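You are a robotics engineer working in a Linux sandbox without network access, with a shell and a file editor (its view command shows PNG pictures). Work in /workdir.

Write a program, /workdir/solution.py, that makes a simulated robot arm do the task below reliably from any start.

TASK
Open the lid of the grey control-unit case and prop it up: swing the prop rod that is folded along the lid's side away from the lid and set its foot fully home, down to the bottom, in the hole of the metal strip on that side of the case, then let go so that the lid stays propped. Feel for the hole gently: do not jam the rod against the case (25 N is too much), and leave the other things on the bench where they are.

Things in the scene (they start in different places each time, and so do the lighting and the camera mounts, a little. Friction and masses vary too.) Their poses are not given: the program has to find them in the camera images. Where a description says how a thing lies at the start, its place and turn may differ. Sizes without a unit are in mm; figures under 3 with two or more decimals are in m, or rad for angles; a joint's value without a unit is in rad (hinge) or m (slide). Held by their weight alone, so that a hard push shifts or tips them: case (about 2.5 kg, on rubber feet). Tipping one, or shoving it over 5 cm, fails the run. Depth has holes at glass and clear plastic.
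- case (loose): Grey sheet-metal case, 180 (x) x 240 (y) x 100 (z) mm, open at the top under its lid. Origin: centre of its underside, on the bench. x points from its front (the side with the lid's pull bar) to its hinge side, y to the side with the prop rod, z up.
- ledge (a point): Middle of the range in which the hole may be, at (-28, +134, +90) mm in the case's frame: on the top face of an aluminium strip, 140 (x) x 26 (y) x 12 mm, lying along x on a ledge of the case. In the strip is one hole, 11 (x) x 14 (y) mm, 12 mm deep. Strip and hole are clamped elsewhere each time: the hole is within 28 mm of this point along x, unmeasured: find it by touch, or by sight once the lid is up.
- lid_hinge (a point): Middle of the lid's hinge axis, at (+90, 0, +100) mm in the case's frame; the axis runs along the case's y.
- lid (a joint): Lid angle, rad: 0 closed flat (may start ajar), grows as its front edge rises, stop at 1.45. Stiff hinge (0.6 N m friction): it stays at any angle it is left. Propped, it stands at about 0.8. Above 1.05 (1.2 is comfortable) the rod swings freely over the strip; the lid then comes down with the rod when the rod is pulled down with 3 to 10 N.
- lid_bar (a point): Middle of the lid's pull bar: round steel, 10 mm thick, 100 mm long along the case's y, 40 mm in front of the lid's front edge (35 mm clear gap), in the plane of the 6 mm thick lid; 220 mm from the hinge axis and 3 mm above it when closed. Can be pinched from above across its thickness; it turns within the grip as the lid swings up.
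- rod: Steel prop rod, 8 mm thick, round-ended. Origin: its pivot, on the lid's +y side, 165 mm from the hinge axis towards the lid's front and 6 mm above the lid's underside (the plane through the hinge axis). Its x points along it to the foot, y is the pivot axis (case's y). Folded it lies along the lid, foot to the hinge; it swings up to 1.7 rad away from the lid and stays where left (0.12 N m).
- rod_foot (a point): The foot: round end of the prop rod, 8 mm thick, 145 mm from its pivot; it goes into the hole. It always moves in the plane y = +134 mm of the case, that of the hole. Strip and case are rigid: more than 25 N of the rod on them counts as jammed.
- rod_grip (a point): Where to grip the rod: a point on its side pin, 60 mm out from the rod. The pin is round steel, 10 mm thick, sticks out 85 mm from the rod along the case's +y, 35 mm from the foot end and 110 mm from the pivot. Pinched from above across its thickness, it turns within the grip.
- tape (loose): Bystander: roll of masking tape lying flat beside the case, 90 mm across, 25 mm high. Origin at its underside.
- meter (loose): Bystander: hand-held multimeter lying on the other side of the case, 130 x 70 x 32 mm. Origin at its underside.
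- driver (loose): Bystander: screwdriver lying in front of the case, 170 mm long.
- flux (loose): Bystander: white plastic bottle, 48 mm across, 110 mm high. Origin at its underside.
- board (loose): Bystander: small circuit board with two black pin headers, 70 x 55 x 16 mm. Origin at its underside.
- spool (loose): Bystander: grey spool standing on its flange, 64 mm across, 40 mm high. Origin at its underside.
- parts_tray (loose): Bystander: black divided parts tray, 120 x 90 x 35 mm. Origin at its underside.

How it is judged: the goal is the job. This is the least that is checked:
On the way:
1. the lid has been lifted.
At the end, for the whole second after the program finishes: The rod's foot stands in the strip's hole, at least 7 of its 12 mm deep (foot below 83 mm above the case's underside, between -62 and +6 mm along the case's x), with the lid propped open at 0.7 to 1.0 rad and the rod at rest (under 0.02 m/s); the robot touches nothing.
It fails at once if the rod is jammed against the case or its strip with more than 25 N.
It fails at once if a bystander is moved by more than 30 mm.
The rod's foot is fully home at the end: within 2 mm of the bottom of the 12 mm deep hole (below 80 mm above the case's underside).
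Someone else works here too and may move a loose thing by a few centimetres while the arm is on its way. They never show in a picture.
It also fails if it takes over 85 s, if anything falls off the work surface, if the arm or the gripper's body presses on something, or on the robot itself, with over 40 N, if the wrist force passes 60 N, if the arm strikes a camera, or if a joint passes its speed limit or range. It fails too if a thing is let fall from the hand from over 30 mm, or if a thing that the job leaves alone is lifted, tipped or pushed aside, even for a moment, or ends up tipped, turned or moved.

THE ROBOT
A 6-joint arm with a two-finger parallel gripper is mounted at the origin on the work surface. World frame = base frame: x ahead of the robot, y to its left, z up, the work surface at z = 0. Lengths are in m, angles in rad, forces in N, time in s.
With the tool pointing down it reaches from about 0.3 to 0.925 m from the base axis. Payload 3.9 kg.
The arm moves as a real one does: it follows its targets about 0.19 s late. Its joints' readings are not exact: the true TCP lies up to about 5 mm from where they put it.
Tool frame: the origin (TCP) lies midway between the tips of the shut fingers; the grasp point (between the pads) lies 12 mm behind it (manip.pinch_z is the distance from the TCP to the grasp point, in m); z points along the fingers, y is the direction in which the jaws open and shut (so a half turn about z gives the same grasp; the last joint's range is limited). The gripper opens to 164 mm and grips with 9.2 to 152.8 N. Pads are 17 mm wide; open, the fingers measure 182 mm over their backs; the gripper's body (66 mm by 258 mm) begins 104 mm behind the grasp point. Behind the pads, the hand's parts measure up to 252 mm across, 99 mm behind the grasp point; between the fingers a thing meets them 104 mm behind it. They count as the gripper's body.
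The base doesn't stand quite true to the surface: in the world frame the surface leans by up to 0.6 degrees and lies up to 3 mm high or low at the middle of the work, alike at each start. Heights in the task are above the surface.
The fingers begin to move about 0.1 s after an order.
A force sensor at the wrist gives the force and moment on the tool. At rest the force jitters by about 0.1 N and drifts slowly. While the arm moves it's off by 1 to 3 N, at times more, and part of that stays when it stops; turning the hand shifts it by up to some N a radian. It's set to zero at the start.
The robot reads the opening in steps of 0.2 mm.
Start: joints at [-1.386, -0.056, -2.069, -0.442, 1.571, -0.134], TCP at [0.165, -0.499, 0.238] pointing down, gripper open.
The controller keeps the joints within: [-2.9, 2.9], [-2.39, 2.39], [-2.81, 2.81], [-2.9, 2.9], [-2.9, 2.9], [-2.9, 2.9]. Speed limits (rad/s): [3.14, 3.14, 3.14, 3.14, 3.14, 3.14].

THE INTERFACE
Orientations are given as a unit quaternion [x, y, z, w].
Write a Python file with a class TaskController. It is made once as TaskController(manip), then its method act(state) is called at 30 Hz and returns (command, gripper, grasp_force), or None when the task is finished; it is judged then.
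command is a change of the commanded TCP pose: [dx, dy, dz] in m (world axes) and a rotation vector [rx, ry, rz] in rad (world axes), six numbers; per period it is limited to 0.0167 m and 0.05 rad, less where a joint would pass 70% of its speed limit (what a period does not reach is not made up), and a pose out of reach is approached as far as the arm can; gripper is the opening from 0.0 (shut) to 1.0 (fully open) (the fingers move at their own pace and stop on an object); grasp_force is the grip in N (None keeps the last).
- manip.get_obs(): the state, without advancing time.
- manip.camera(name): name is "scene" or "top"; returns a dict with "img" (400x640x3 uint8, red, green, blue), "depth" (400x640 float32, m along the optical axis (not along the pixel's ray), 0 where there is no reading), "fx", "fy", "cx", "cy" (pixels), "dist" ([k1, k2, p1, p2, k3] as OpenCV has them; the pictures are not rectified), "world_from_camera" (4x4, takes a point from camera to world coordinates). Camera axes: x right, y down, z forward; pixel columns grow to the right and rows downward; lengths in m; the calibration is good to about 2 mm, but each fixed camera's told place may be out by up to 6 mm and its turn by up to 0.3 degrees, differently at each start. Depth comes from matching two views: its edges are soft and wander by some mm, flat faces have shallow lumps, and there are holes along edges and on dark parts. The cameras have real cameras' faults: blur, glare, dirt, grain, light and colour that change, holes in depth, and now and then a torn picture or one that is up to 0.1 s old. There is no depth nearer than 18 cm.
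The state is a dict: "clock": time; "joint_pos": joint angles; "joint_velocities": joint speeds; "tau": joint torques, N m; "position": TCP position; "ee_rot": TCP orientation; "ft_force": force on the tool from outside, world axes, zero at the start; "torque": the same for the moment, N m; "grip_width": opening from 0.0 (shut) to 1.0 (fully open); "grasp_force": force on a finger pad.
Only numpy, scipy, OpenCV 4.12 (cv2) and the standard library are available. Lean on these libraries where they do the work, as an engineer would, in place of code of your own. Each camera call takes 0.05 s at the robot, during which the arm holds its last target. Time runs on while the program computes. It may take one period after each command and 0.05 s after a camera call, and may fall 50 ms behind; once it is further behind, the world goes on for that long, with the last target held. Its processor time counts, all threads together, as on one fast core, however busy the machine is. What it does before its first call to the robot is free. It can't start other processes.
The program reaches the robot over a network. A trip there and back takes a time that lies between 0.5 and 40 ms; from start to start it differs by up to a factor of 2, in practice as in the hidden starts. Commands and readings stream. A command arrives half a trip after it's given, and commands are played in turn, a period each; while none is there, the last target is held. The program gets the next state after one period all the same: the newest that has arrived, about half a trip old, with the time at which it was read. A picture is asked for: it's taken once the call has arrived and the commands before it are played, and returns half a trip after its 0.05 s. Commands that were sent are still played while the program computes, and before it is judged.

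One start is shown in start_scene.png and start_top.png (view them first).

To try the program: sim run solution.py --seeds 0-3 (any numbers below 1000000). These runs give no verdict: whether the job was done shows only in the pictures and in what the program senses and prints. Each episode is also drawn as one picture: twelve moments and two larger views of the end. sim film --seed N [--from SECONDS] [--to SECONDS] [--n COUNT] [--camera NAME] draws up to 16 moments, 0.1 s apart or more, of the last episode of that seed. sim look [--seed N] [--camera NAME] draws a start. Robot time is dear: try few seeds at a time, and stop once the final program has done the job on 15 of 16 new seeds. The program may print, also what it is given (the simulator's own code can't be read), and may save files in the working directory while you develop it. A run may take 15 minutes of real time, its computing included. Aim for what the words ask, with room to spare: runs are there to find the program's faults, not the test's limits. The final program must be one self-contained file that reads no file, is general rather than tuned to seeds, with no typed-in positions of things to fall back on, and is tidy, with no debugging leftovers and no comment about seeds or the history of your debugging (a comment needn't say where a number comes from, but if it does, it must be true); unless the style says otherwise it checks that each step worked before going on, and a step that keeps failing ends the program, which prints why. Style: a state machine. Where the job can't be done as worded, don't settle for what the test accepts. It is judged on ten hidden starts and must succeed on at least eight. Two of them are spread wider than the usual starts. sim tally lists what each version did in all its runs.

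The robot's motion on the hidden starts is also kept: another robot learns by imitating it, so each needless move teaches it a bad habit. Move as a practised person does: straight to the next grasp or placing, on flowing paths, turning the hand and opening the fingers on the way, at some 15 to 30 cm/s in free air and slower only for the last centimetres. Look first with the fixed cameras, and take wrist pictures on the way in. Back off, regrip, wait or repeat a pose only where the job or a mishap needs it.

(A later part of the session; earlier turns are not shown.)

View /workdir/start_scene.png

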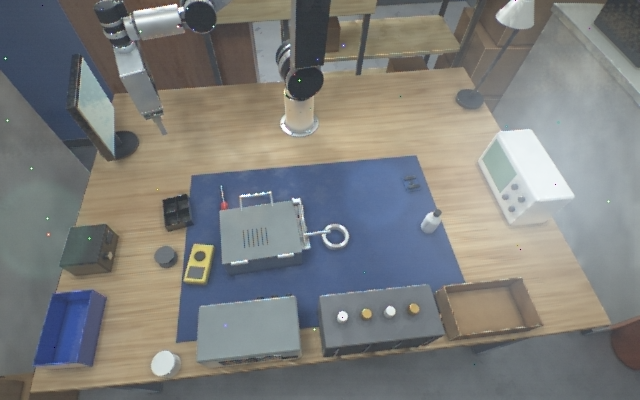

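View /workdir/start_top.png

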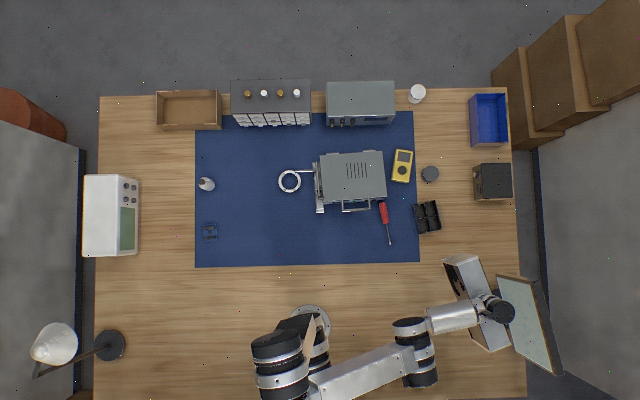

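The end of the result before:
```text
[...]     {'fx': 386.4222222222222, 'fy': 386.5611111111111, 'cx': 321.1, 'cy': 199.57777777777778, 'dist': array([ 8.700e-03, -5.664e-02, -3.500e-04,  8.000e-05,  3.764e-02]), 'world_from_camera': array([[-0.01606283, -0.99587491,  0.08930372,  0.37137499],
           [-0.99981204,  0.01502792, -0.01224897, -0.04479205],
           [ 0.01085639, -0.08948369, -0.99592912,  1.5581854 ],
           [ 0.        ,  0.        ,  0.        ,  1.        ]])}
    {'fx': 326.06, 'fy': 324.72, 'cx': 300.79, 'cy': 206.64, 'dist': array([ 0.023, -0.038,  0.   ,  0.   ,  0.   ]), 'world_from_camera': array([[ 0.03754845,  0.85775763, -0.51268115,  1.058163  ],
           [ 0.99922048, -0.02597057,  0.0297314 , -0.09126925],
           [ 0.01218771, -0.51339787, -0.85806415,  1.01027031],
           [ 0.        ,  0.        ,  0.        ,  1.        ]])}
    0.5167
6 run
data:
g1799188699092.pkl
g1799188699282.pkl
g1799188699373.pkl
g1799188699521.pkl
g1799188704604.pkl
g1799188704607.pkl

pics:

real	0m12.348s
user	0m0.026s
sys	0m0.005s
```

```bash
cd /workdir; cat > v.py <<'E'
import numpy as np, pickle, glob, cv2
def cloud(f,depth=None):
    K=np.array([[f['fx'],0,f['cx']],[0,f['fy'],f['cy']],[0,0,1]])
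    u,v=np.meshgrid(np.arange(640.),np.arange(400.))
    n=cv2.undistortPoints(np.stack([u,v],-1).reshape(-1,1,2),K,f['dist']).reshape(400,640,2)
    d=f['depth'] if depth is None else depth
    P=np.dstack([n*d[...,None],d]); T=f['world_from_camera']
    return P@T[:3,:3].T+T[:3,3]
def proj(f,P):
    K=np.array([[f['fx'],0,f['cx']],[0,f['fy'],f['cy']],[0,0,1]]);T=np.linalg.inv(f['world_from_camera'])
    return cv2.projectPoints(np.asarray(P,float).reshape(-1,3),cv2.Rodrigues(T[:3,:3])[0],T[:3,3],K,f['dist'])[0].reshape(-1,2)
if __name__=='__main__':
  for c in('top','scene'):
    rows=[]
    for fn in sorted(glob.glob('data/g*'))[:6]:
        d=pickle.load(open(fn,'rb')); f=d[c][0]
        u,v=proj(f,[.56,-.1,.1])[0].astype(int)
        sl=(slice(v-60,v+60),slice(u-100,u+100))
        z=cloud(f)[...,2]; zi=cv2.applyColorMap(np.clip((z+.02)/.18*255,0,255).astype(np.uint8),cv2.COLORMAP_TURBO); zi[f['depth']==0]=0
        rows.append(cv2.resize(np.hstack([f['img'][...,::-1][sl],zi[sl]]),None,fx=2.5,fy=2.5,interpolation=cv2.INTER_CUBIC))
    cv2.imwrite(f'pics/{c}.png',np.hstack([np.vstack(rows[:3]),np.vstack(rows[3:])]))
E
python3 v.py; sim look --seed 0; sim look --seed 0 --camera xx
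```

View /workdir/pics/top.png

View /workdir/pics/scene.png

```text
picture: /workdir/pics/look_1.png
refused: cameras: scene, top
```

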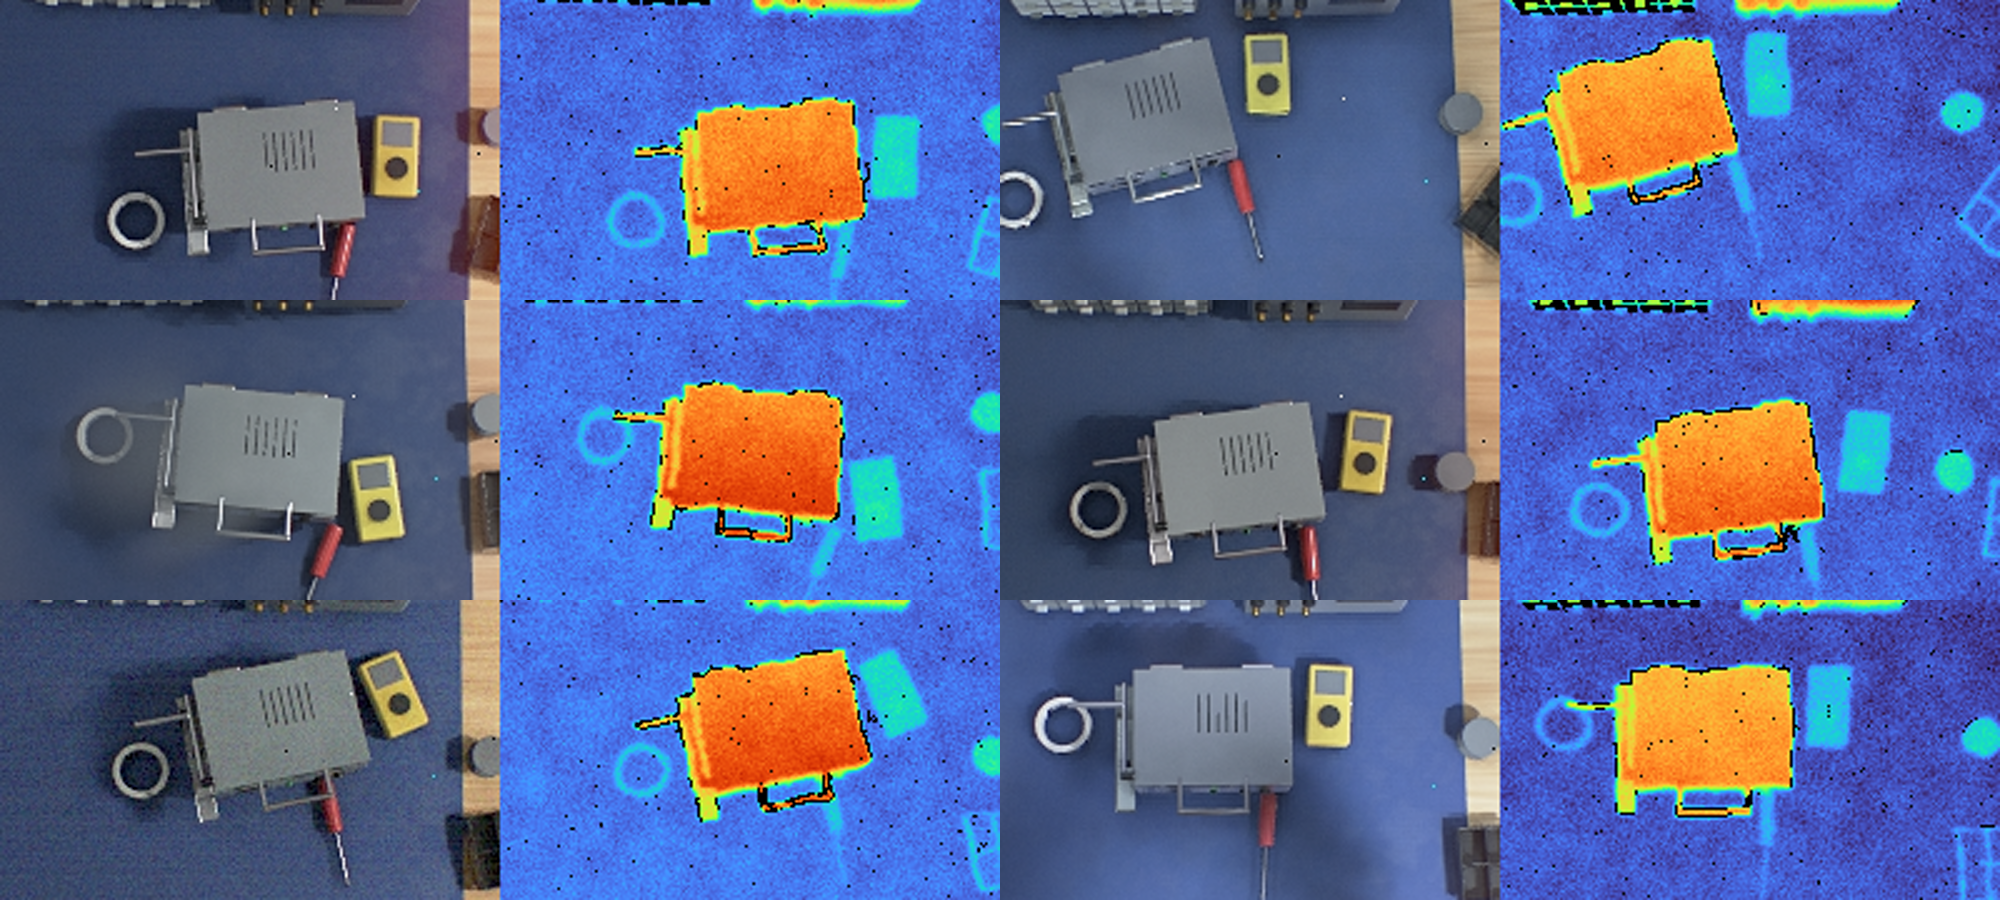

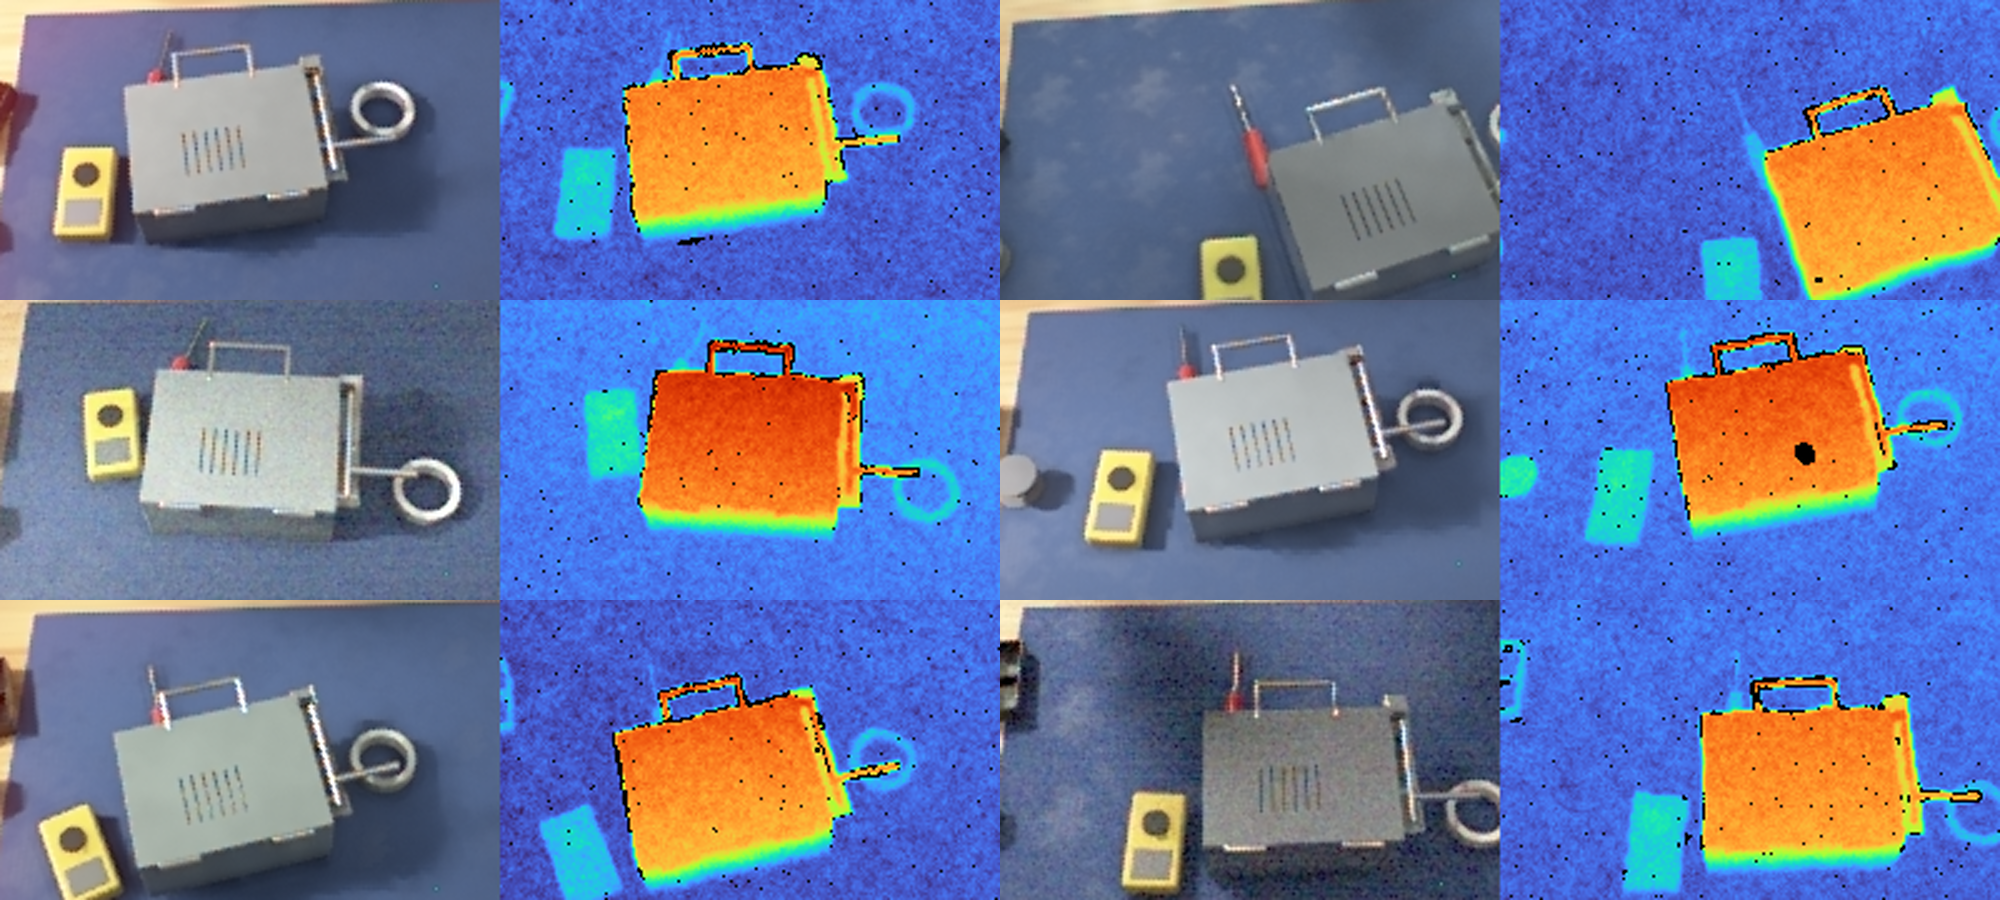

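```bash
cd /workdir; cat > a.py <<'E'
from v import *
for fn in sorted(glob.glob('data/g*')):
    d=pickle.load(open(fn,'rb'))
    for c in('top','scene'):
      for f in d[c][:2]:
        P=cloud(f); m=(f['depth']>0)&(abs(P[...,2])<.025)&(P[...,0]>.2)&(P[...,0]<.8)&(abs(P[...,1])<.45)
        Q=P[m]; A=np.c_[Q[:,0]-.55,Q[:,1],np.ones(len(Q))]; k=np.ones(len(Q),bool)
        for i in range(5):
            w=np.linalg.lstsq(A[k],Q[k,2],rcond=None)[0]; r=Q[:,2]-A@w; k=abs(r)<2.5*r[k].std()
        print(fn[-8:],c,np.degrees(w[:2]).round(2),(w[2]*1e3).round(1),(r[k].std()*1e3).round(1))
rows=[]
for fn in sorted(glob.glob('data/g*'))[2:6]:
    d=pickle.load(open(fn,'rb'));r=[]
    for c in('top','scene'):
        f=d[c][0];P=cloud(f);m=(abs(P[...,2]-.11)<.02)&(P[...,0]>.35)&(P[...,0]<.7)&(abs(P[...,1])<.3)
        u,v=proj(f,np.median(P[m],0))[0].astype(int)
        im=np.median([g['img'] for g in d[c]],0).astype(np.uint8)[v-45:v+45,u-65:u+65,::-1]
        r.append(cv2.resize(im,None,fx=7,fy=7,interpolation=cv2.INTER_CUBIC))
    rows.append(np.hstack(r))
cv2.imwrite('pics/z.png',np.vstack([rows[1],rows[3]]))
E
python3 a.py
```

View /workdir/pics/z.png

```text
9092.pkl top [-0.5  -0.06] 4.2 3.7
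9092.pkl top [-0.52 -0.05] 4.3 3.7
9092.pkl scene [-0.39  0.04] -0.1 3.1
9092.pkl scene [-0.4   0.06] -0.2 3.2
9282.pkl top [-0.49  0.24] 5.9 3.6
9282.pkl top [-0.52  0.24] 5.8 3.6
9282.pkl scene [-0.79  0.37] 9.9 3.1
9282.pkl scene [-0.75  0.35] 9.9 3.1
9373.pkl top [-0.33  0.15] 6.1 3.6
9373.pkl top [-0.33  0.13] 6.3 3.7
9373.pkl scene [-0.44  0.44] -0.8 3.1
9373.pkl scene [-0.39  0.45] -0.8 3.1
9521.pkl top [-0.55  0.43] 0.4 3.7
9521.pkl top [-0.53  0.44] 0.5 3.8
9521.pkl scene [-0.42  0.34] 0.3 3.0
9521.pkl scene [-0.41  0.32] 0.4 3.0
4604.pkl top [-0.59  0.12] 0.2 3.7
4604.pkl top [-0.61  0.13] 0.2 3.8
4604.pkl scene [-0.63  0.19] 6.4 3.1
4604.pkl scene [-0.63  0.2 ] 6.3 3.1
4607.pkl top [-0.52  0.16] -3.7 3.7
4607.pkl top [-0.46  0.14] -3.6 3.7
4607.pkl scene [-0.63  0.04] 2.3 3.1
4607.pkl scene [-0.66  0.03] 2.1 3.2
```

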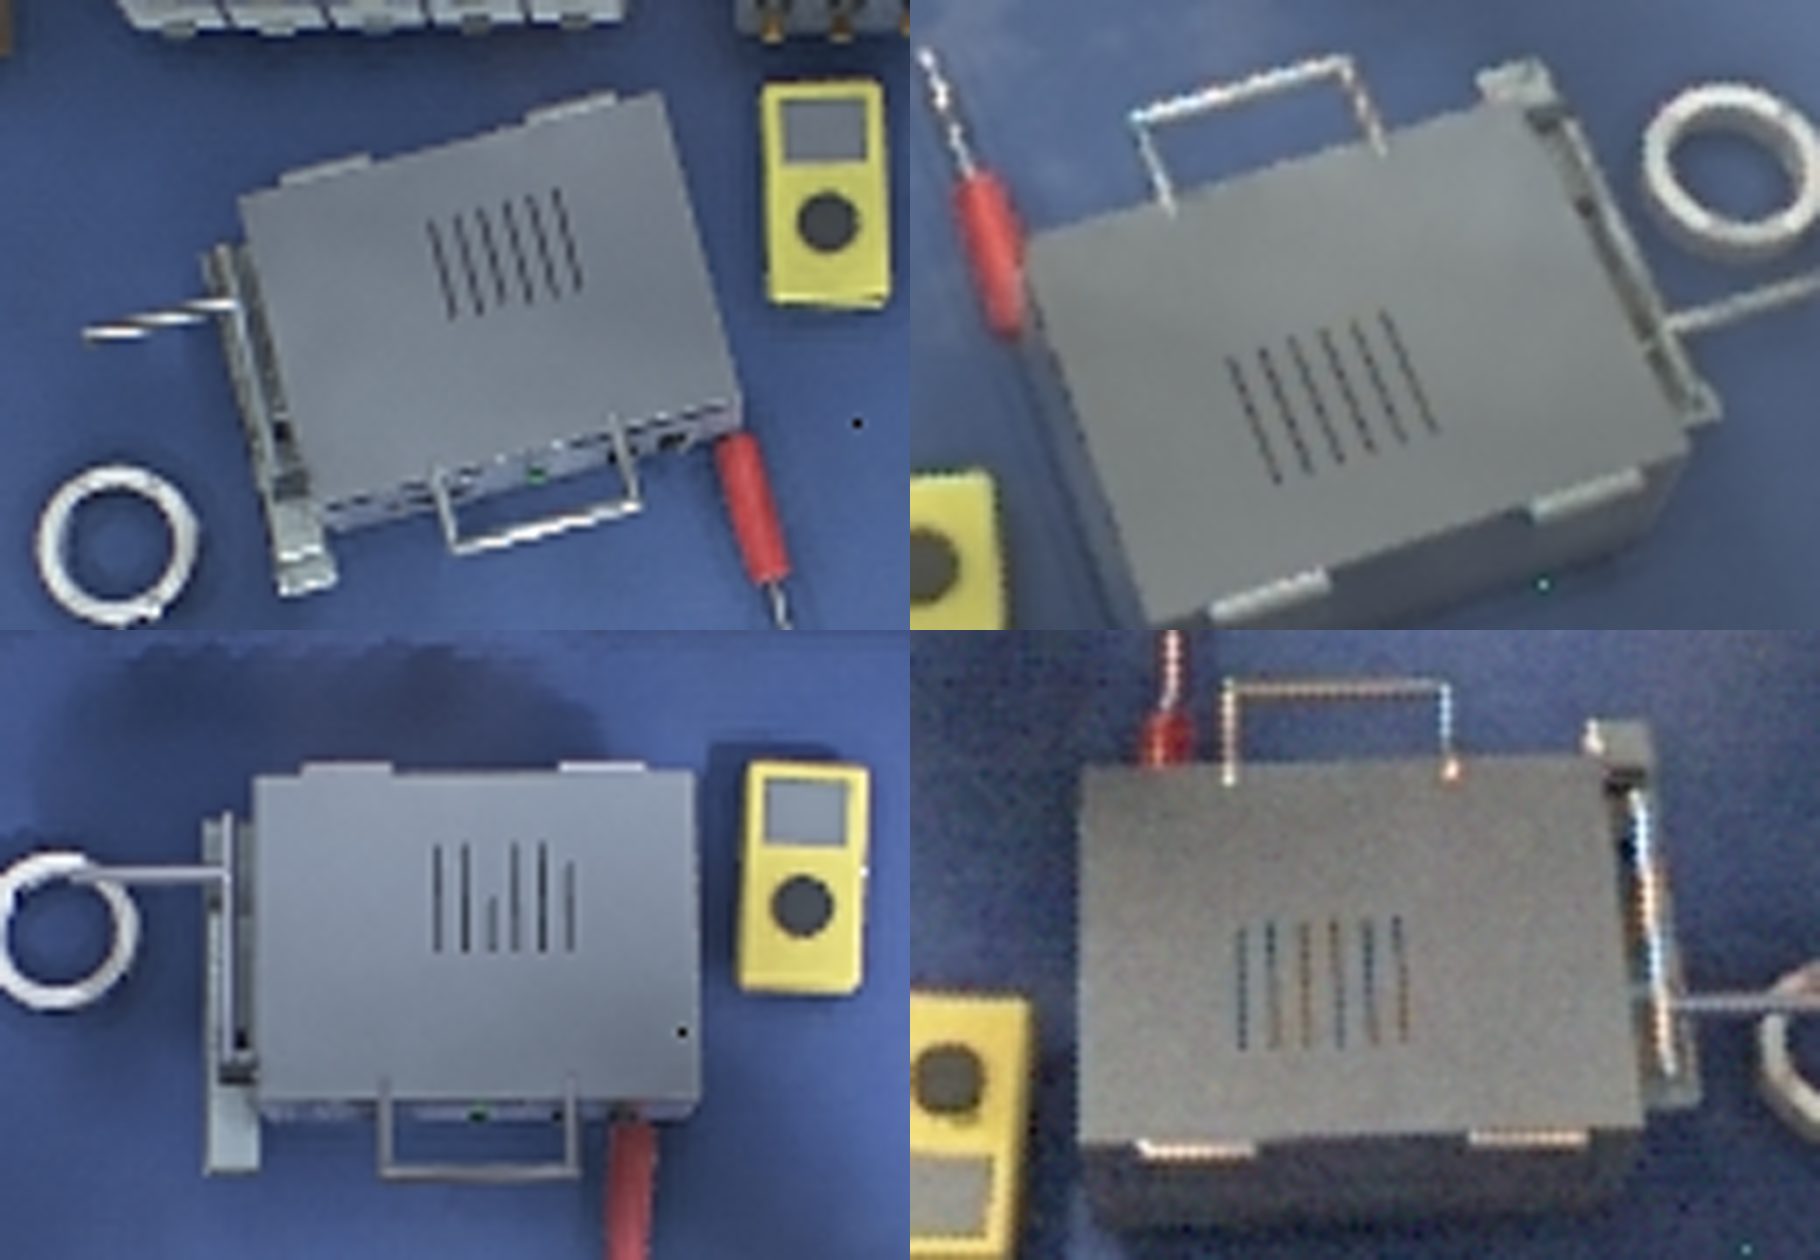

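```bash
cd /workdir; cat > p1.py <<'E'
"""Open the control-unit case and prop its lid on the rod."""
from dataclasses import dataclass, replace

import cv2
import numpy as np
from scipy.ndimage import gaussian_filter1d
from scipy.optimize import least_squares
from scipy.spatial.transform import Rotation

cv2.setNumThreads(1)

# ---------------------------------------------------------------- the case (m, rad)
HINGE = np.array([0.090, 0.0, 0.100])
LID_LENGTH, LID_HALF_WIDTH, LID_THICKNESS = 0.180, 0.120, 0.006
# Points on the lid: (distance from the hinge, y, height over the lid's underside).
BAR = np.array([0.220, 0.0, 0.003])
PIVOT = np.array([0.165, 0.134, 0.006])
FOLDED_PIN = np.array([0.055, 0.194, 0.006])
PIN_RADIUS, FOOT_RADIUS = 0.110, 0.145  # from the pivot
STRIP_Z, HOLE_BOTTOM_Z = 0.090, 0.078
HOLE_MID_X, HOLE_RANGE = -0.028, 0.028
X, Y, Z = np.eye(3)


def lid_to_case(points, lid):
    """Lid points in the case's frame; the lid angle broadcasts against them."""
    along, y, up = np.moveaxis(points, -1, 0)
    c, s = np.cos(lid), np.sin(lid)
    return HINGE + np.stack(np.broadcast_arrays(up * s - along * c, y, along * s + up * c), -1)


def case_to_bench(points, pose):
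    """Case points in the bench's frame. A pose is (x, y, yaw, lid angle)."""
    x, y, z = np.moveaxis(points, -1, 0)
    c, s = np.cos(pose[2]), np.sin(pose[2])
    return np.stack(np.broadcast_arrays(pose[0] + c * x - s * y, pose[1] + s * x + c * y, z), -1)


def lid_to_bench(points, pose):
    return case_to_bench(lid_to_case(points, pose[3]), pose)


def grid(*axes):
    return np.stack(np.meshgrid(*axes, indexing="ij"), -1).reshape(-1, len(axes))


# ---------------------------------------------------------------- sight
class View:
    """One rectified picture, whose camera pose is `frame` times the told one."""

    maps = {}

    def __init__(self, shot, frame=np.eye(4)):
        self.K = np.array([[shot["fx"], 0, shot["cx"]], [0, shot["fy"], shot["cy"]], [0, 0, 1]])
        key = self.K.tobytes()
        if key not in self.maps:
            self.maps[key] = cv2.initUndistortRectifyMap(
                self.K, np.asarray(shot["dist"]), None, self.K, shot["depth"].shape[::-1], cv2.CV_32FC1)
        self.img = cv2.remap(shot["img"], *self.maps[key], cv2.INTER_LINEAR).astype(np.float32)
        self.depth = cv2.remap(shot["depth"], *self.maps[key], cv2.INTER_NEAREST)
        self.T = frame @ shot["world_from_camera"]

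    def project(self, points):
        """Pixels and depths of points."""
        p = (points - self.T[:3, 3]) @ (self.T[:3, :3] @ self.K.T)
        return p[..., :2] / p[..., 2:], p[..., 2]

    def colours(self, pixels):
        """Colours at a two-dimensional array of pixels."""
        return cv2.remap(self.img, pixels.astype(np.float32), None, cv2.INTER_LINEAR)

    def behind(self, points):
        """How far behind each point the seen surface lies; nan without a reading."""
        pixels, depth = self.project(points)
        u, v = np.moveaxis(np.rint(pixels).astype(int), -1, 0)
        seen = self.depth[v.clip(0, self.depth.shape[0] - 1), u.clip(0, self.depth.shape[1] - 1)]
        return np.where(seen > 0, seen - depth, np.nan)

    def cloud(self, step):
        """Every step-th pixel as a point; nan without a reading."""
        v, u = np.indices(self.depth.shape)[:, ::step, ::step]
        d = np.where(self.depth[v, u] > 0, self.depth[v, u], np.nan)
        return np.dstack([u * d, v * d, d]) @ (self.T[:3, :3] @ np.linalg.inv(self.K)).T + self.T[:3, 3]


def in_reach(points):
    return (points[..., 0] > 0.1) & (np.hypot(points[..., 0], points[..., 1]) < 0.9)


def bench_plane(view):
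    """(a, b, c) of the bench's plane z = a x + b y + c."""
    points = view.cloud(3)
    points = points[in_reach(points) & (np.abs(points[..., 2]) < 0.03)]
    A, z = np.c_[points[:, :2], np.ones(len(points))], points[:, 2]
    keep = np.ones(len(z), bool)
    for band in (0.015, 0.010, 0.008, 0.008):
        plane = np.linalg.lstsq(A[keep], z[keep], rcond=None)[0]
        keep = np.abs(z - A @ plane) < band
    return plane


def plane_frame(plane):
    """The frame that lies on a plane, under the world's origin."""
    T = np.eye(4)
    T[:3, :3] = Rotation.from_rotvec([plane[1], -plane[0], 0]).as_matrix()
    T[2, 3] = plane[2]
    return T


def levelling(view, plane, world_from_bench):
    """Bench from told world: corrects a camera's tilt and height by the plane that it sees."""
    T = np.linalg.inv(plane_frame(plane))
    centre = view.T[:, 3]
    T[:2, 3] += (np.linalg.solve(world_from_bench, centre) - T @ centre)[:2]
    return T


# The lid as the cameras see it: its face, the air round it, and the bar and the pin.
FACE = grid(np.linspace(0.008, 0.172, 7), np.linspace(-0.112, 0.112, 9), [LID_THICKNESS])
AIR = np.vstack([grid(np.linspace(0.03, 0.17, 8), [-0.130, 0.156], [LID_THICKNESS]),
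                 grid([-0.014, 0.191], [-0.11, -0.09, -0.07, -0.025, 0, 0.025, 0.07, 0.09], [LID_THICKNESS])])
WIRES = np.vstack([BAR + np.outer(np.linspace(-0.045, 0.045, 10), Y),
                   FOLDED_PIN + np.outer(np.linspace(-0.03, 0.02, 6), Y)])
INNER_FACE = grid(np.linspace(0.02, 0.16, 15), np.linspace(-0.1, 0.1, 20), [LID_THICKNESS])


def agreement(view, poses):
    """How well the depth picture bears out each pose, at most 1. Hidden points count 0."""
    gap = view.behind(lid_to_bench(np.vstack([FACE, WIRES, AIR]), poses.T[:, :, None]))
    face, wires, air = np.split(gap, np.cumsum([len(FACE), len(WIRES)]), axis=1)
    votes = np.hstack([np.maximum(1 - (face / 0.014) ** 2, np.where(face > 0, -1, 0)),
                       np.maximum(1 - (wires / 0.05) ** 2, 0),
                       np.where(air < -0.03, 0, np.clip(air / 0.012 - 1, -1, 1))])
    return np.nansum(votes, axis=1) / votes.shape[1]


def search(view, pose, steps, counts):
    """The best pose on a grid round a pose, and its agreement."""
    poses = pose + grid(*(step * np.arange(-n, n + 1) for step, n in zip(steps, counts)))
    scores = agreement(view, poses)
    return poses[scores.argmax()], scores.max()


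def outline():
    """Short pieces of the lid's edges and of the wires: middles, directions, which are wires."""
    sides = grid(np.linspace(0.03, 0.15, 5), [-LID_HALF_WIDTH, LID_HALF_WIDTH], [LID_THICKNESS])
    ends = np.vstack([grid([LID_LENGTH], [-0.1, -0.075, -0.025, 0, 0.025, 0.075, 0.1], [LID_THICKNESS]),
                      grid([0.0], [-0.028, 0, 0.028], [LID_THICKNESS])])
    wires = np.vstack([BAR + np.outer([-0.03, -0.01, 0.01, 0.03], Y),
                       FOLDED_PIN + np.outer([-0.026, -0.01, 0.008], Y)])
    directions = np.array([X] * len(sides) + [Y] * (len(ends) + len(wires)))
    return np.vstack([sides, ends, wires]), directions, np.arange(len(directions)) >= len(sides) + len(ends)


def find_lines(view, starts, ends, is_wire, reach):
    """Look within `reach` pixels of line pieces for the edge or the wire in the colours.

    Returns each line's pixel, its normal in the picture and its contrast.
    """
    a, b = view.project(starts)[0], view.project(ends)[0]
    normals = (b - a)[:, ::-1] * [1, -1] / np.linalg.norm(b - a, axis=1, keepdims=True)
    across = np.arange(-7, 7.01, 0.125)
    pixels = np.linspace(a, b, 7)[:, :, None] + across[:, None] * normals[:, None]
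    profiles = view.colours(pixels.reshape(-1, len(across), 2)).reshape(7, len(a), -1, 3).mean(0)
    edge = 8 * np.linalg.norm(gaussian_filter1d(profiles, 4, axis=1, order=1), axis=2)
    smooth = gaussian_filter1d(profiles, 6, axis=1)
    left, right = (smooth - np.roll(smooth, shift, axis=1) for shift in (24, -24))
    wire = 0.5 * np.sqrt(np.maximum((left * right).sum(2), 0))
    contrast = np.where(is_wire[:, None], wire, edge) * (np.abs(across) <= reach)
    return (a + b) / 2 + across[contrast.argmax(1), None] * normals, normals, contrast.max(1)


def refine(view, pose):
    """Fit a nearly right pose to the lid's outline in the colours and its face in the depth."""
    middles, directions, is_wire = outline()
    for reach in (2.5, 1.5):
        starts, ends = (lid_to_bench(middles + s * directions, pose) for s in (-0.011, 0.011))
        pixels, normals, contrast = find_lines(view, starts, ends, is_wire, reach)
        weights = (contrast > 5) & ~(view.behind((starts + ends) / 2) < -0.03)
        face = lid_to_bench(INNER_FACE, pose)
        gap = view.behind(face)
        on_face = np.abs(gap) < 0.02
        depths = (view.project(face)[1] + gap)[on_face]
        model = np.vstack([middles, INNER_FACE[on_face]])

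        def residuals(p):
            uv, depth = view.project(lid_to_bench(model, p))
            return np.r_[weights * ((uv[:len(middles)] - pixels) * normals).sum(1) / 0.5,
                         (depth[len(middles):] - depths) / 0.008]

        pose = least_squares(residuals, pose, loss="cauchy", x_scale=[1, 1, 8, 8], max_nfev=6).x
    return pose


def track(view, pose):
    """The case's pose within some centimetres of a guess, and its agreement."""
    pose, _ = search(view, pose, (0.012, 0.012, 0.1, 0), (5, 5, 2, 0))
    pose, _ = search(view, pose, (0.004, 0.004, 0.03, 0.04), (2, 2, 2, 1))
    pose = refine(view, pose)
    return pose, agreement(view, pose[None])[0]


def find_case(view):
    """Try the lid on every large patch at about its height; the best pose and its agreement."""
    points = view.cloud(2)
    mask = in_reach(points) & (points[..., 2] > 0.09) & (points[..., 2] < 0.19)
    mask = cv2.morphologyEx(cv2.medianBlur(mask.astype(np.uint8), 3), cv2.MORPH_OPEN, np.ones((5, 5)))
    count, labels = cv2.connectedComponents(mask)
    best, best_score = None, 0.0
    for label in range(1, count):
        patch = points[(labels == label) & (points[..., 2] > 0.09)]
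        centre, size, degrees = cv2.minAreaRect(patch[:, :2].astype(np.float32))
        if min(size) < 0.1:
            continue
        for yaw in np.radians(degrees + np.array([-180, -90, 0, 90])):
            pose, score = search(view, np.r_[centre, yaw, 0.2], (0.01, 0.01, 0.06, 0.05), (2, 2, 1, 4))
            if score > best_score:
                best, best_score = pose, score
    return (None, 0.0) if best is None else track(view, best)
E
cat > t1.py <<'E'
from p1 import *
import pickle,glob,time
np.set_printoptions(precision=4,suppress=True)
def draw(v,pose,s=5):
    c=v.project(lid_to_bench(np.array([.1,.03,0]),pose))[0].astype(int);o=np.maximum(c-[70,50],0)
    im=cv2.resize(v.img[o[1]:o[1]+100,o[0]:o[0]+140,::-1].astype(np.uint8),None,fx=s,fy=s,interpolation=cv2.INTER_CUBIC)
    for p in v.project(lid_to_bench(outline()[0],pose))[0]: cv2.circle(im,tuple(((p-o+.5)*s).astype(int)),2,(0,0,255),-1)
    return im
if __name__=='__main__':
  ims=[]
  for fn in sorted(glob.glob('data/g*')):
    d=pickle.load(open(fn,'rb'))
    pl={c:bench_plane(View(d[c][0])) for c in('top','scene')}
    W=plane_frame(np.mean(list(pl.values()),0))
    for c in pl:
        L=levelling(View(d[c][0]),pl[c],W)
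        for f in d[c][:3]:
            t=time.time();v=View(f,L)
            p,s=find_case(v) if c=='top' else track(v,p+[.03,-.03,.1,0])
            print(fn[-8:],c,p,round(s,2),round(time.time()-t,3))
        ims.append(draw(v,p,3))
  cv2.imwrite('pics/z.png',np.vstack([np.hstack(ims[i:i+4]) for i in(0,4,8)]))
E
OMP_NUM_THREADS=1 python3 t1.py
```

View /workdir/pics/z.png

```text
9092.pkl top [ 0.54   -0.141   0.1059  0.0628] 0.91 0.081
9092.pkl top [ 0.5398 -0.1407  0.1031  0.0647] 0.92 0.064
9092.pkl top [ 0.5399 -0.1407  0.1035  0.0648] 0.9 0.068
9092.pkl scene [ 0.5382 -0.1383  0.104   0.0641] 0.94 0.024
9092.pkl scene [ 0.5379 -0.1384  0.1059  0.0611] 0.95 0.022
9092.pkl scene [ 0.5381 -0.1384  0.1049  0.0635] 0.97 0.022
9282.pkl top [ 0.5552 -0.1062 -0.0921  0.125 ] 0.9 0.097
9282.pkl top [ 0.5551 -0.1062 -0.0924  0.1256] 0.9 0.069
9282.pkl top [ 0.5553 -0.1062 -0.0924  0.1247] 0.92 0.068
9282.pkl scene [ 0.5527 -0.1104 -0.097   0.1326] 0.92 0.021
9282.pkl scene [ 0.5526 -0.1104 -0.0975  0.1305] 0.94 0.022
9282.pkl scene [ 0.5526 -0.1104 -0.0971  0.1306] 0.96 0.02
9373.pkl top [ 0.6055 -0.1369  0.2176  0.114 ] 0.9 0.072
9373.pkl top [ 0.6053 -0.1368  0.2174  0.1173] 0.91 0.071
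9373.pkl top [ 0.6053 -0.137   0.2165  0.1196] 0.9 0.068
9373.pkl scene [ 0.5989 -0.1396  0.2084  0.1159] 0.95 0.027
9373.pkl scene [ 0.5994 -0.1395  0.21    0.1195] 0.96 0.022
9373.pkl scene [ 0.5993 -0.1395  0.2111  0.1181] 0.95 0.024
9521.pkl top [0.6232 0.0608 0.2419 0.0597] 0.92 0.075
9521.pkl top [0.6232 0.0608 0.2411 0.0619] 0.91 0.069
9521.pkl top [0.6233 0.0608 0.2418 0.0589] 0.92 0.092
9521.pkl scene [0.6278 0.0531 0.226  0.0611] 0.95 0.021
9521.pkl scene [0.6279 0.0532 0.2273 0.0594] 0.95 0.021
9521.pkl scene [0.6278 0.0531 0.2275 0.0601] 0.95 0.021
4604.pkl top [ 0.5324 -0.0763  0.1368  0.0984] 0.92 0.088
4604.pkl top [ 0.5324 -0.0764  0.1375  0.0957] 0.91 0.061
4604.pkl top [ 0.5323 -0.0764  0.1379  0.1024] 0.94 0.081
4604.pkl scene [ 0.5344 -0.0775  0.1491  0.102 ] 0.93 0.021
4604.pkl scene [ 0.5342 -0.0775  0.1479  0.101 ] 0.92 0.02
4604.pkl scene [ 0.5343 -0.0775  0.149   0.1016] 0.91 0.021
4607.pkl top [ 0.5959 -0.0412 -0.0066  0.0596] 0.9 0.067
4607.pkl top [ 0.5961 -0.0396 -0.0067  0.0595] 0.88 0.071
4607.pkl top [ 0.596  -0.0407 -0.0174  0.0521] 0.87 0.075
4607.pkl scene [ 0.5981 -0.0409  0.0042  0.0584] 0.93 0.03
4607.pkl scene [ 0.5979 -0.0407  0.0039  0.0562] 0.92 0.024
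4607.pkl scene [ 0.598  -0.0409  0.0076  0.0558] 0.94 0.025
```

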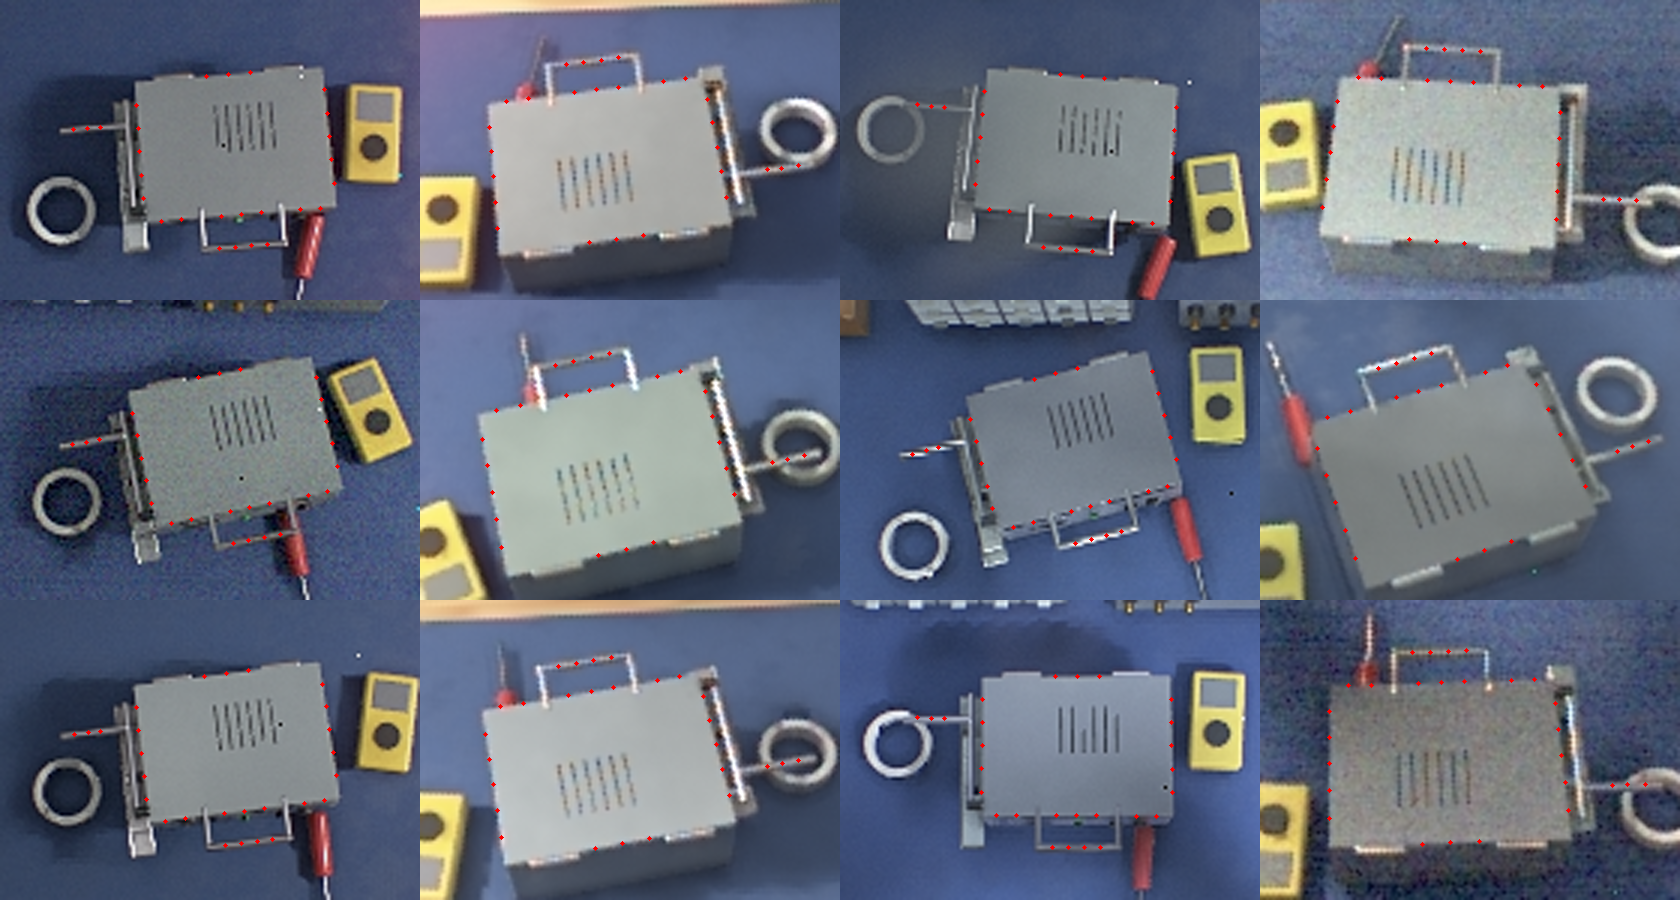

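```bash
cd /workdir; cat p1.py > ex.py; cat >> ex.py <<'E'
import pickle,time
DT=1/30
class TaskController:
    def __init__(s,m): s.m=m; s.g=None; s.log=[]; s.shots=[]; s.tag=''
    def act(s,st):
        s.st=st
        if s.g is None:
            s.p=np.array(st['position']); s.R=Rotation.from_quat(st['ee_rot']); s.w=.036; s.f=15; s.g=s.run()
        o=next(s.g,None)
        s.log.append(dict(st,cmd=s.p.copy(),tag=s.tag,w=s.w))
        if o is None: pickle.dump(dict(log=s.log,shots=s.shots,pose=s.pose,W=s.W,L=s.L),open('/workdir/data/e%d.pkl'%(time.time()*1000),'wb'))
        return o
    def cam(s,c):
        f=s.m.camera(c); s.shots.append((s.tag,c,f)); return f
    def to(s,p,R=None):
        d=p-s.p; s.p=p.copy(); r=np.zeros(3)
        if R is not None: r=(R*s.R.inv()).as_rotvec(); s.R=R
        return np.r_[d,r],s.w/.164,s.f
    def run(s):
        sh={c:s.cam(c) for c in('top','scene')}
        pl={c:bench_plane(View(sh[c])) for c in sh}
        W=s.W=plane_frame(np.mean(list(pl.values()),0))
        s.L={c:levelling(View(sh[c]),pl[c],W) for c in sh}
        p1,_=find_case(View(sh['top'],s.L['top'])); p2,_=track(View(sh['scene'],s.L['scene']),p1)
        s.pose=(p1+p2)/2; print(s.pose)
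        C=lambda:W[:3,:3]@Rotation.from_rotvec(Z*s.pose[2]).as_matrix()
        w=lambda q: W[:3,:3]@case_to_bench(q-Z*.014,s.pose)+W[:3,3]
        def bez(pts,T):
            pts=np.array([s.p]+pts);R0=s.R;r=(Rotation.from_matrix(C()@np.array([-Y,-X,-Z]).T)*R0.inv()).as_rotvec()
            for t in np.linspace(0,1,int(T*30)+1)[1:]:
                u=t*t*(3-2*t);q=pts
                while len(q)>1:q=q[:-1]*(1-u)+q[1:]*u
                yield s.to(q[0],Rotation.from_rotvec(r*u)*R0)
        def hold(T):
            for i in range(int(T*30)): yield s.to(s.p)
        F=lambda:C().T@(s.st['ft_force']-s.f0)
        s.tag='app';b=lid_to_case(BAR,s.pose[3])
        yield from bez([w(b+Z*.12),w(b+Z*.05)],2.5)
        p3,sc=track(View(s.cam('scene'),s.L['scene']),p2);s.cam('top');print(p3-p2,sc);s.pose+=p3-p2
        s.tag='desc'
        yield from bez([w(b+Z*.05),w(b+Z*.05),w(b)],1)
        yield from hold(.6); s.f0=s.st['ft_force']
        s.tag='close';s.w=0
        yield from hold(1)
        off=np.zeros(3);s.tag='centre'
        for i in range(30):
            off[0]+=F()[0]*.0003*DT; yield s.to(w(b+off))
        print('off',off);s.tag='lift'
        for t in np.linspace(0,1,90):
            a=s.pose[3]+(1.2-s.pose[3])*t*t*(3-2*t);d=np.array([-np.cos(a),0,np.sin(a)])
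            off+=(d*(F()@d)+Y*F()[1])*.0003*DT
            if np.linalg.norm(F())>30: return
            yield s.to(w(lid_to_case(BAR,a)+off))
        yield from hold(.5);print('off',off)
        s.tag='rel';s.w=.036
        yield from hold(.5)
        p4,sc=track(View(s.cam('scene'),s.L['scene']),np.r_[p3[:3],1.2]);s.cam('top');print(p4-p3,p4[3],sc)
        a=p4[3];b=lid_to_case(BAR,a)+off;pin=lid_to_case(FOLDED_PIN,a);off[1:]=0
        s.tag='topin'
        yield from bez([w(b+Z*.08),w(b+Z*.05+Y*.1),w(pin+Z*.22+off+Y*.02),w(pin+off+Z*.05)],2.)
        s.cam('top');s.cam('scene')
        yield from bez([w(pin+off)],.8)
        yield from hold(.6); s.f0=s.st['ft_force']
        s.tag='close2';s.w=0
        s.cam('top');s.cam('scene')
        yield from hold(1);s.tag='centre2'
        for i in range(30):
            off[0]+=F()[0]*.0003*DT; yield s.to(w(pin+off))
        print('off',off);s.tag='swing'
        P=lambda a,th: lid_to_case(PIVOT,a)+np.array([.11*np.cos(th),.06,-.11*np.sin(th)])
        for t in np.linspace(0,1,60):
            u=t*t*(3-2*t);aa=a+(1.02-a)*u*u; th=a+(1.83-a)*u
            off[1]+=F()[1]*.0003*DT
            if np.linalg.norm(F())>20: return
            yield s.to(w(P(aa,th)+off))
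        s.tag='down'
        for aa in np.linspace(1.02,.72,110):
            th=np.arccos((-.028-lid_to_case(PIVOT,aa)[0])/.145)
            if np.linalg.norm(F())>13: break
            yield s.to(w(P(aa,th)+off))
        s.tag='end';print(aa)
        yield from hold(1)
        s.cam('top');print(track(View(s.cam('scene'),s.L['scene']),np.r_[p3[:3],aa]))
E
sim run ex.py --seeds 2-3
cat > lg.py <<'E'
import pickle,sys,numpy as np
from scipy.spatial.transform import Rotation
np.set_printoptions(precision=1,suppress=True,floatmode='fixed',sign=' ')
d=pickle.load(open(sys.argv[1],'rb'));W=d['W'];p=d['pose'];C=W[:3,:3]@Rotation.from_rotvec([0,0,p[2]]).as_matrix();o=W[:3,:3]@[p[0],p[1],0]+W[:3,3]
for l in [l for l in d['log'] if len(sys.argv)<4 or l['tag'] in sys.argv[3:]][::int(sys.argv[2])]:
    print('%5.2f %-6s'%(l['clock'],l['tag'][:8]),(l['cmd']-o)@C*1e3,(l['position']-l['cmd'])@C*1e3,l['ft_force']@C,'%.1f %.1f'%(l['grip_width']*164,l['grasp_force']))
E
ls data
```

```text
seed 2: ran (22.58 s, 0.13 s of it while the program computed)
  peaks (forces smoothed over 0.04 s; joint_speed as a share of its limit): {'wrist_N': 21.32, 'joint_speed': 0.26}
  printed:
    [ 0.60238856 -0.13820823  0.21450961  0.11838291]
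    [ 5.57046853e-05 -4.38634255e-05  3.11248404e-04 -4.01383798e-03] 0.8500743662525566
    off [-0.00051245  0.          0.        ]
    off [-0.00204417  0.00154118  0.00204202]
    [ 4.47517537e-05 -1.87874818e-04  9.79885100e-03  1.07492112e+00] 1.1937163106712387 0.7430155568184448
    off [-0.00233426  0.          0.        ]
    0.8521100917431192
    (array([ 0.59862045, -0.13782952,  0.2039991 ,  0.8938282 ]), np.float64(0.9052480789834525))
seed 3: ran (22.54 s, 0.08 s of it while the program computed)
  peaks (forces smoothed over 0.04 s; joint_speed as a share of its limit): {'wrist_N': 22.08, 'joint_speed': 0.26}
  printed:
    [ 0.53924523 -0.13969177  0.1053807   0.06327274]
    [-1.03367180e-04 -2.86055669e-05 -7.98228289e-04 -5.99100034e-03] 0.8698151061198792
    off [0.00134318 0.         0.        ]
    off [-0.00178141  0.00173552  0.00284668]
    [-1.36796642e-03 -6.26628119e-04  1.00585926e-02  1.13511437e+00] 1.192690325939696 0.8092514258092556
    off [-0.00167425  0.          0.        ]
    0.8521100917431192
    (array([ 0.53434744, -0.13942895,  0.10575196,  0.9035739 ]), np.float64(0.8338870279231173))
seed 2 drawn, picture: /workdir/pics/film_8_2.png
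seed 3 drawn, picture: /workdir/pics/film_8_3.png
2 run
e1799214973985.pkl
e1799214974147.pkl
g1799188699092.pkl
g1799188699282.pkl
g1799188699373.pkl
g1799188699521.pkl
g1799188704604.pkl
g1799188704607.pkl
```

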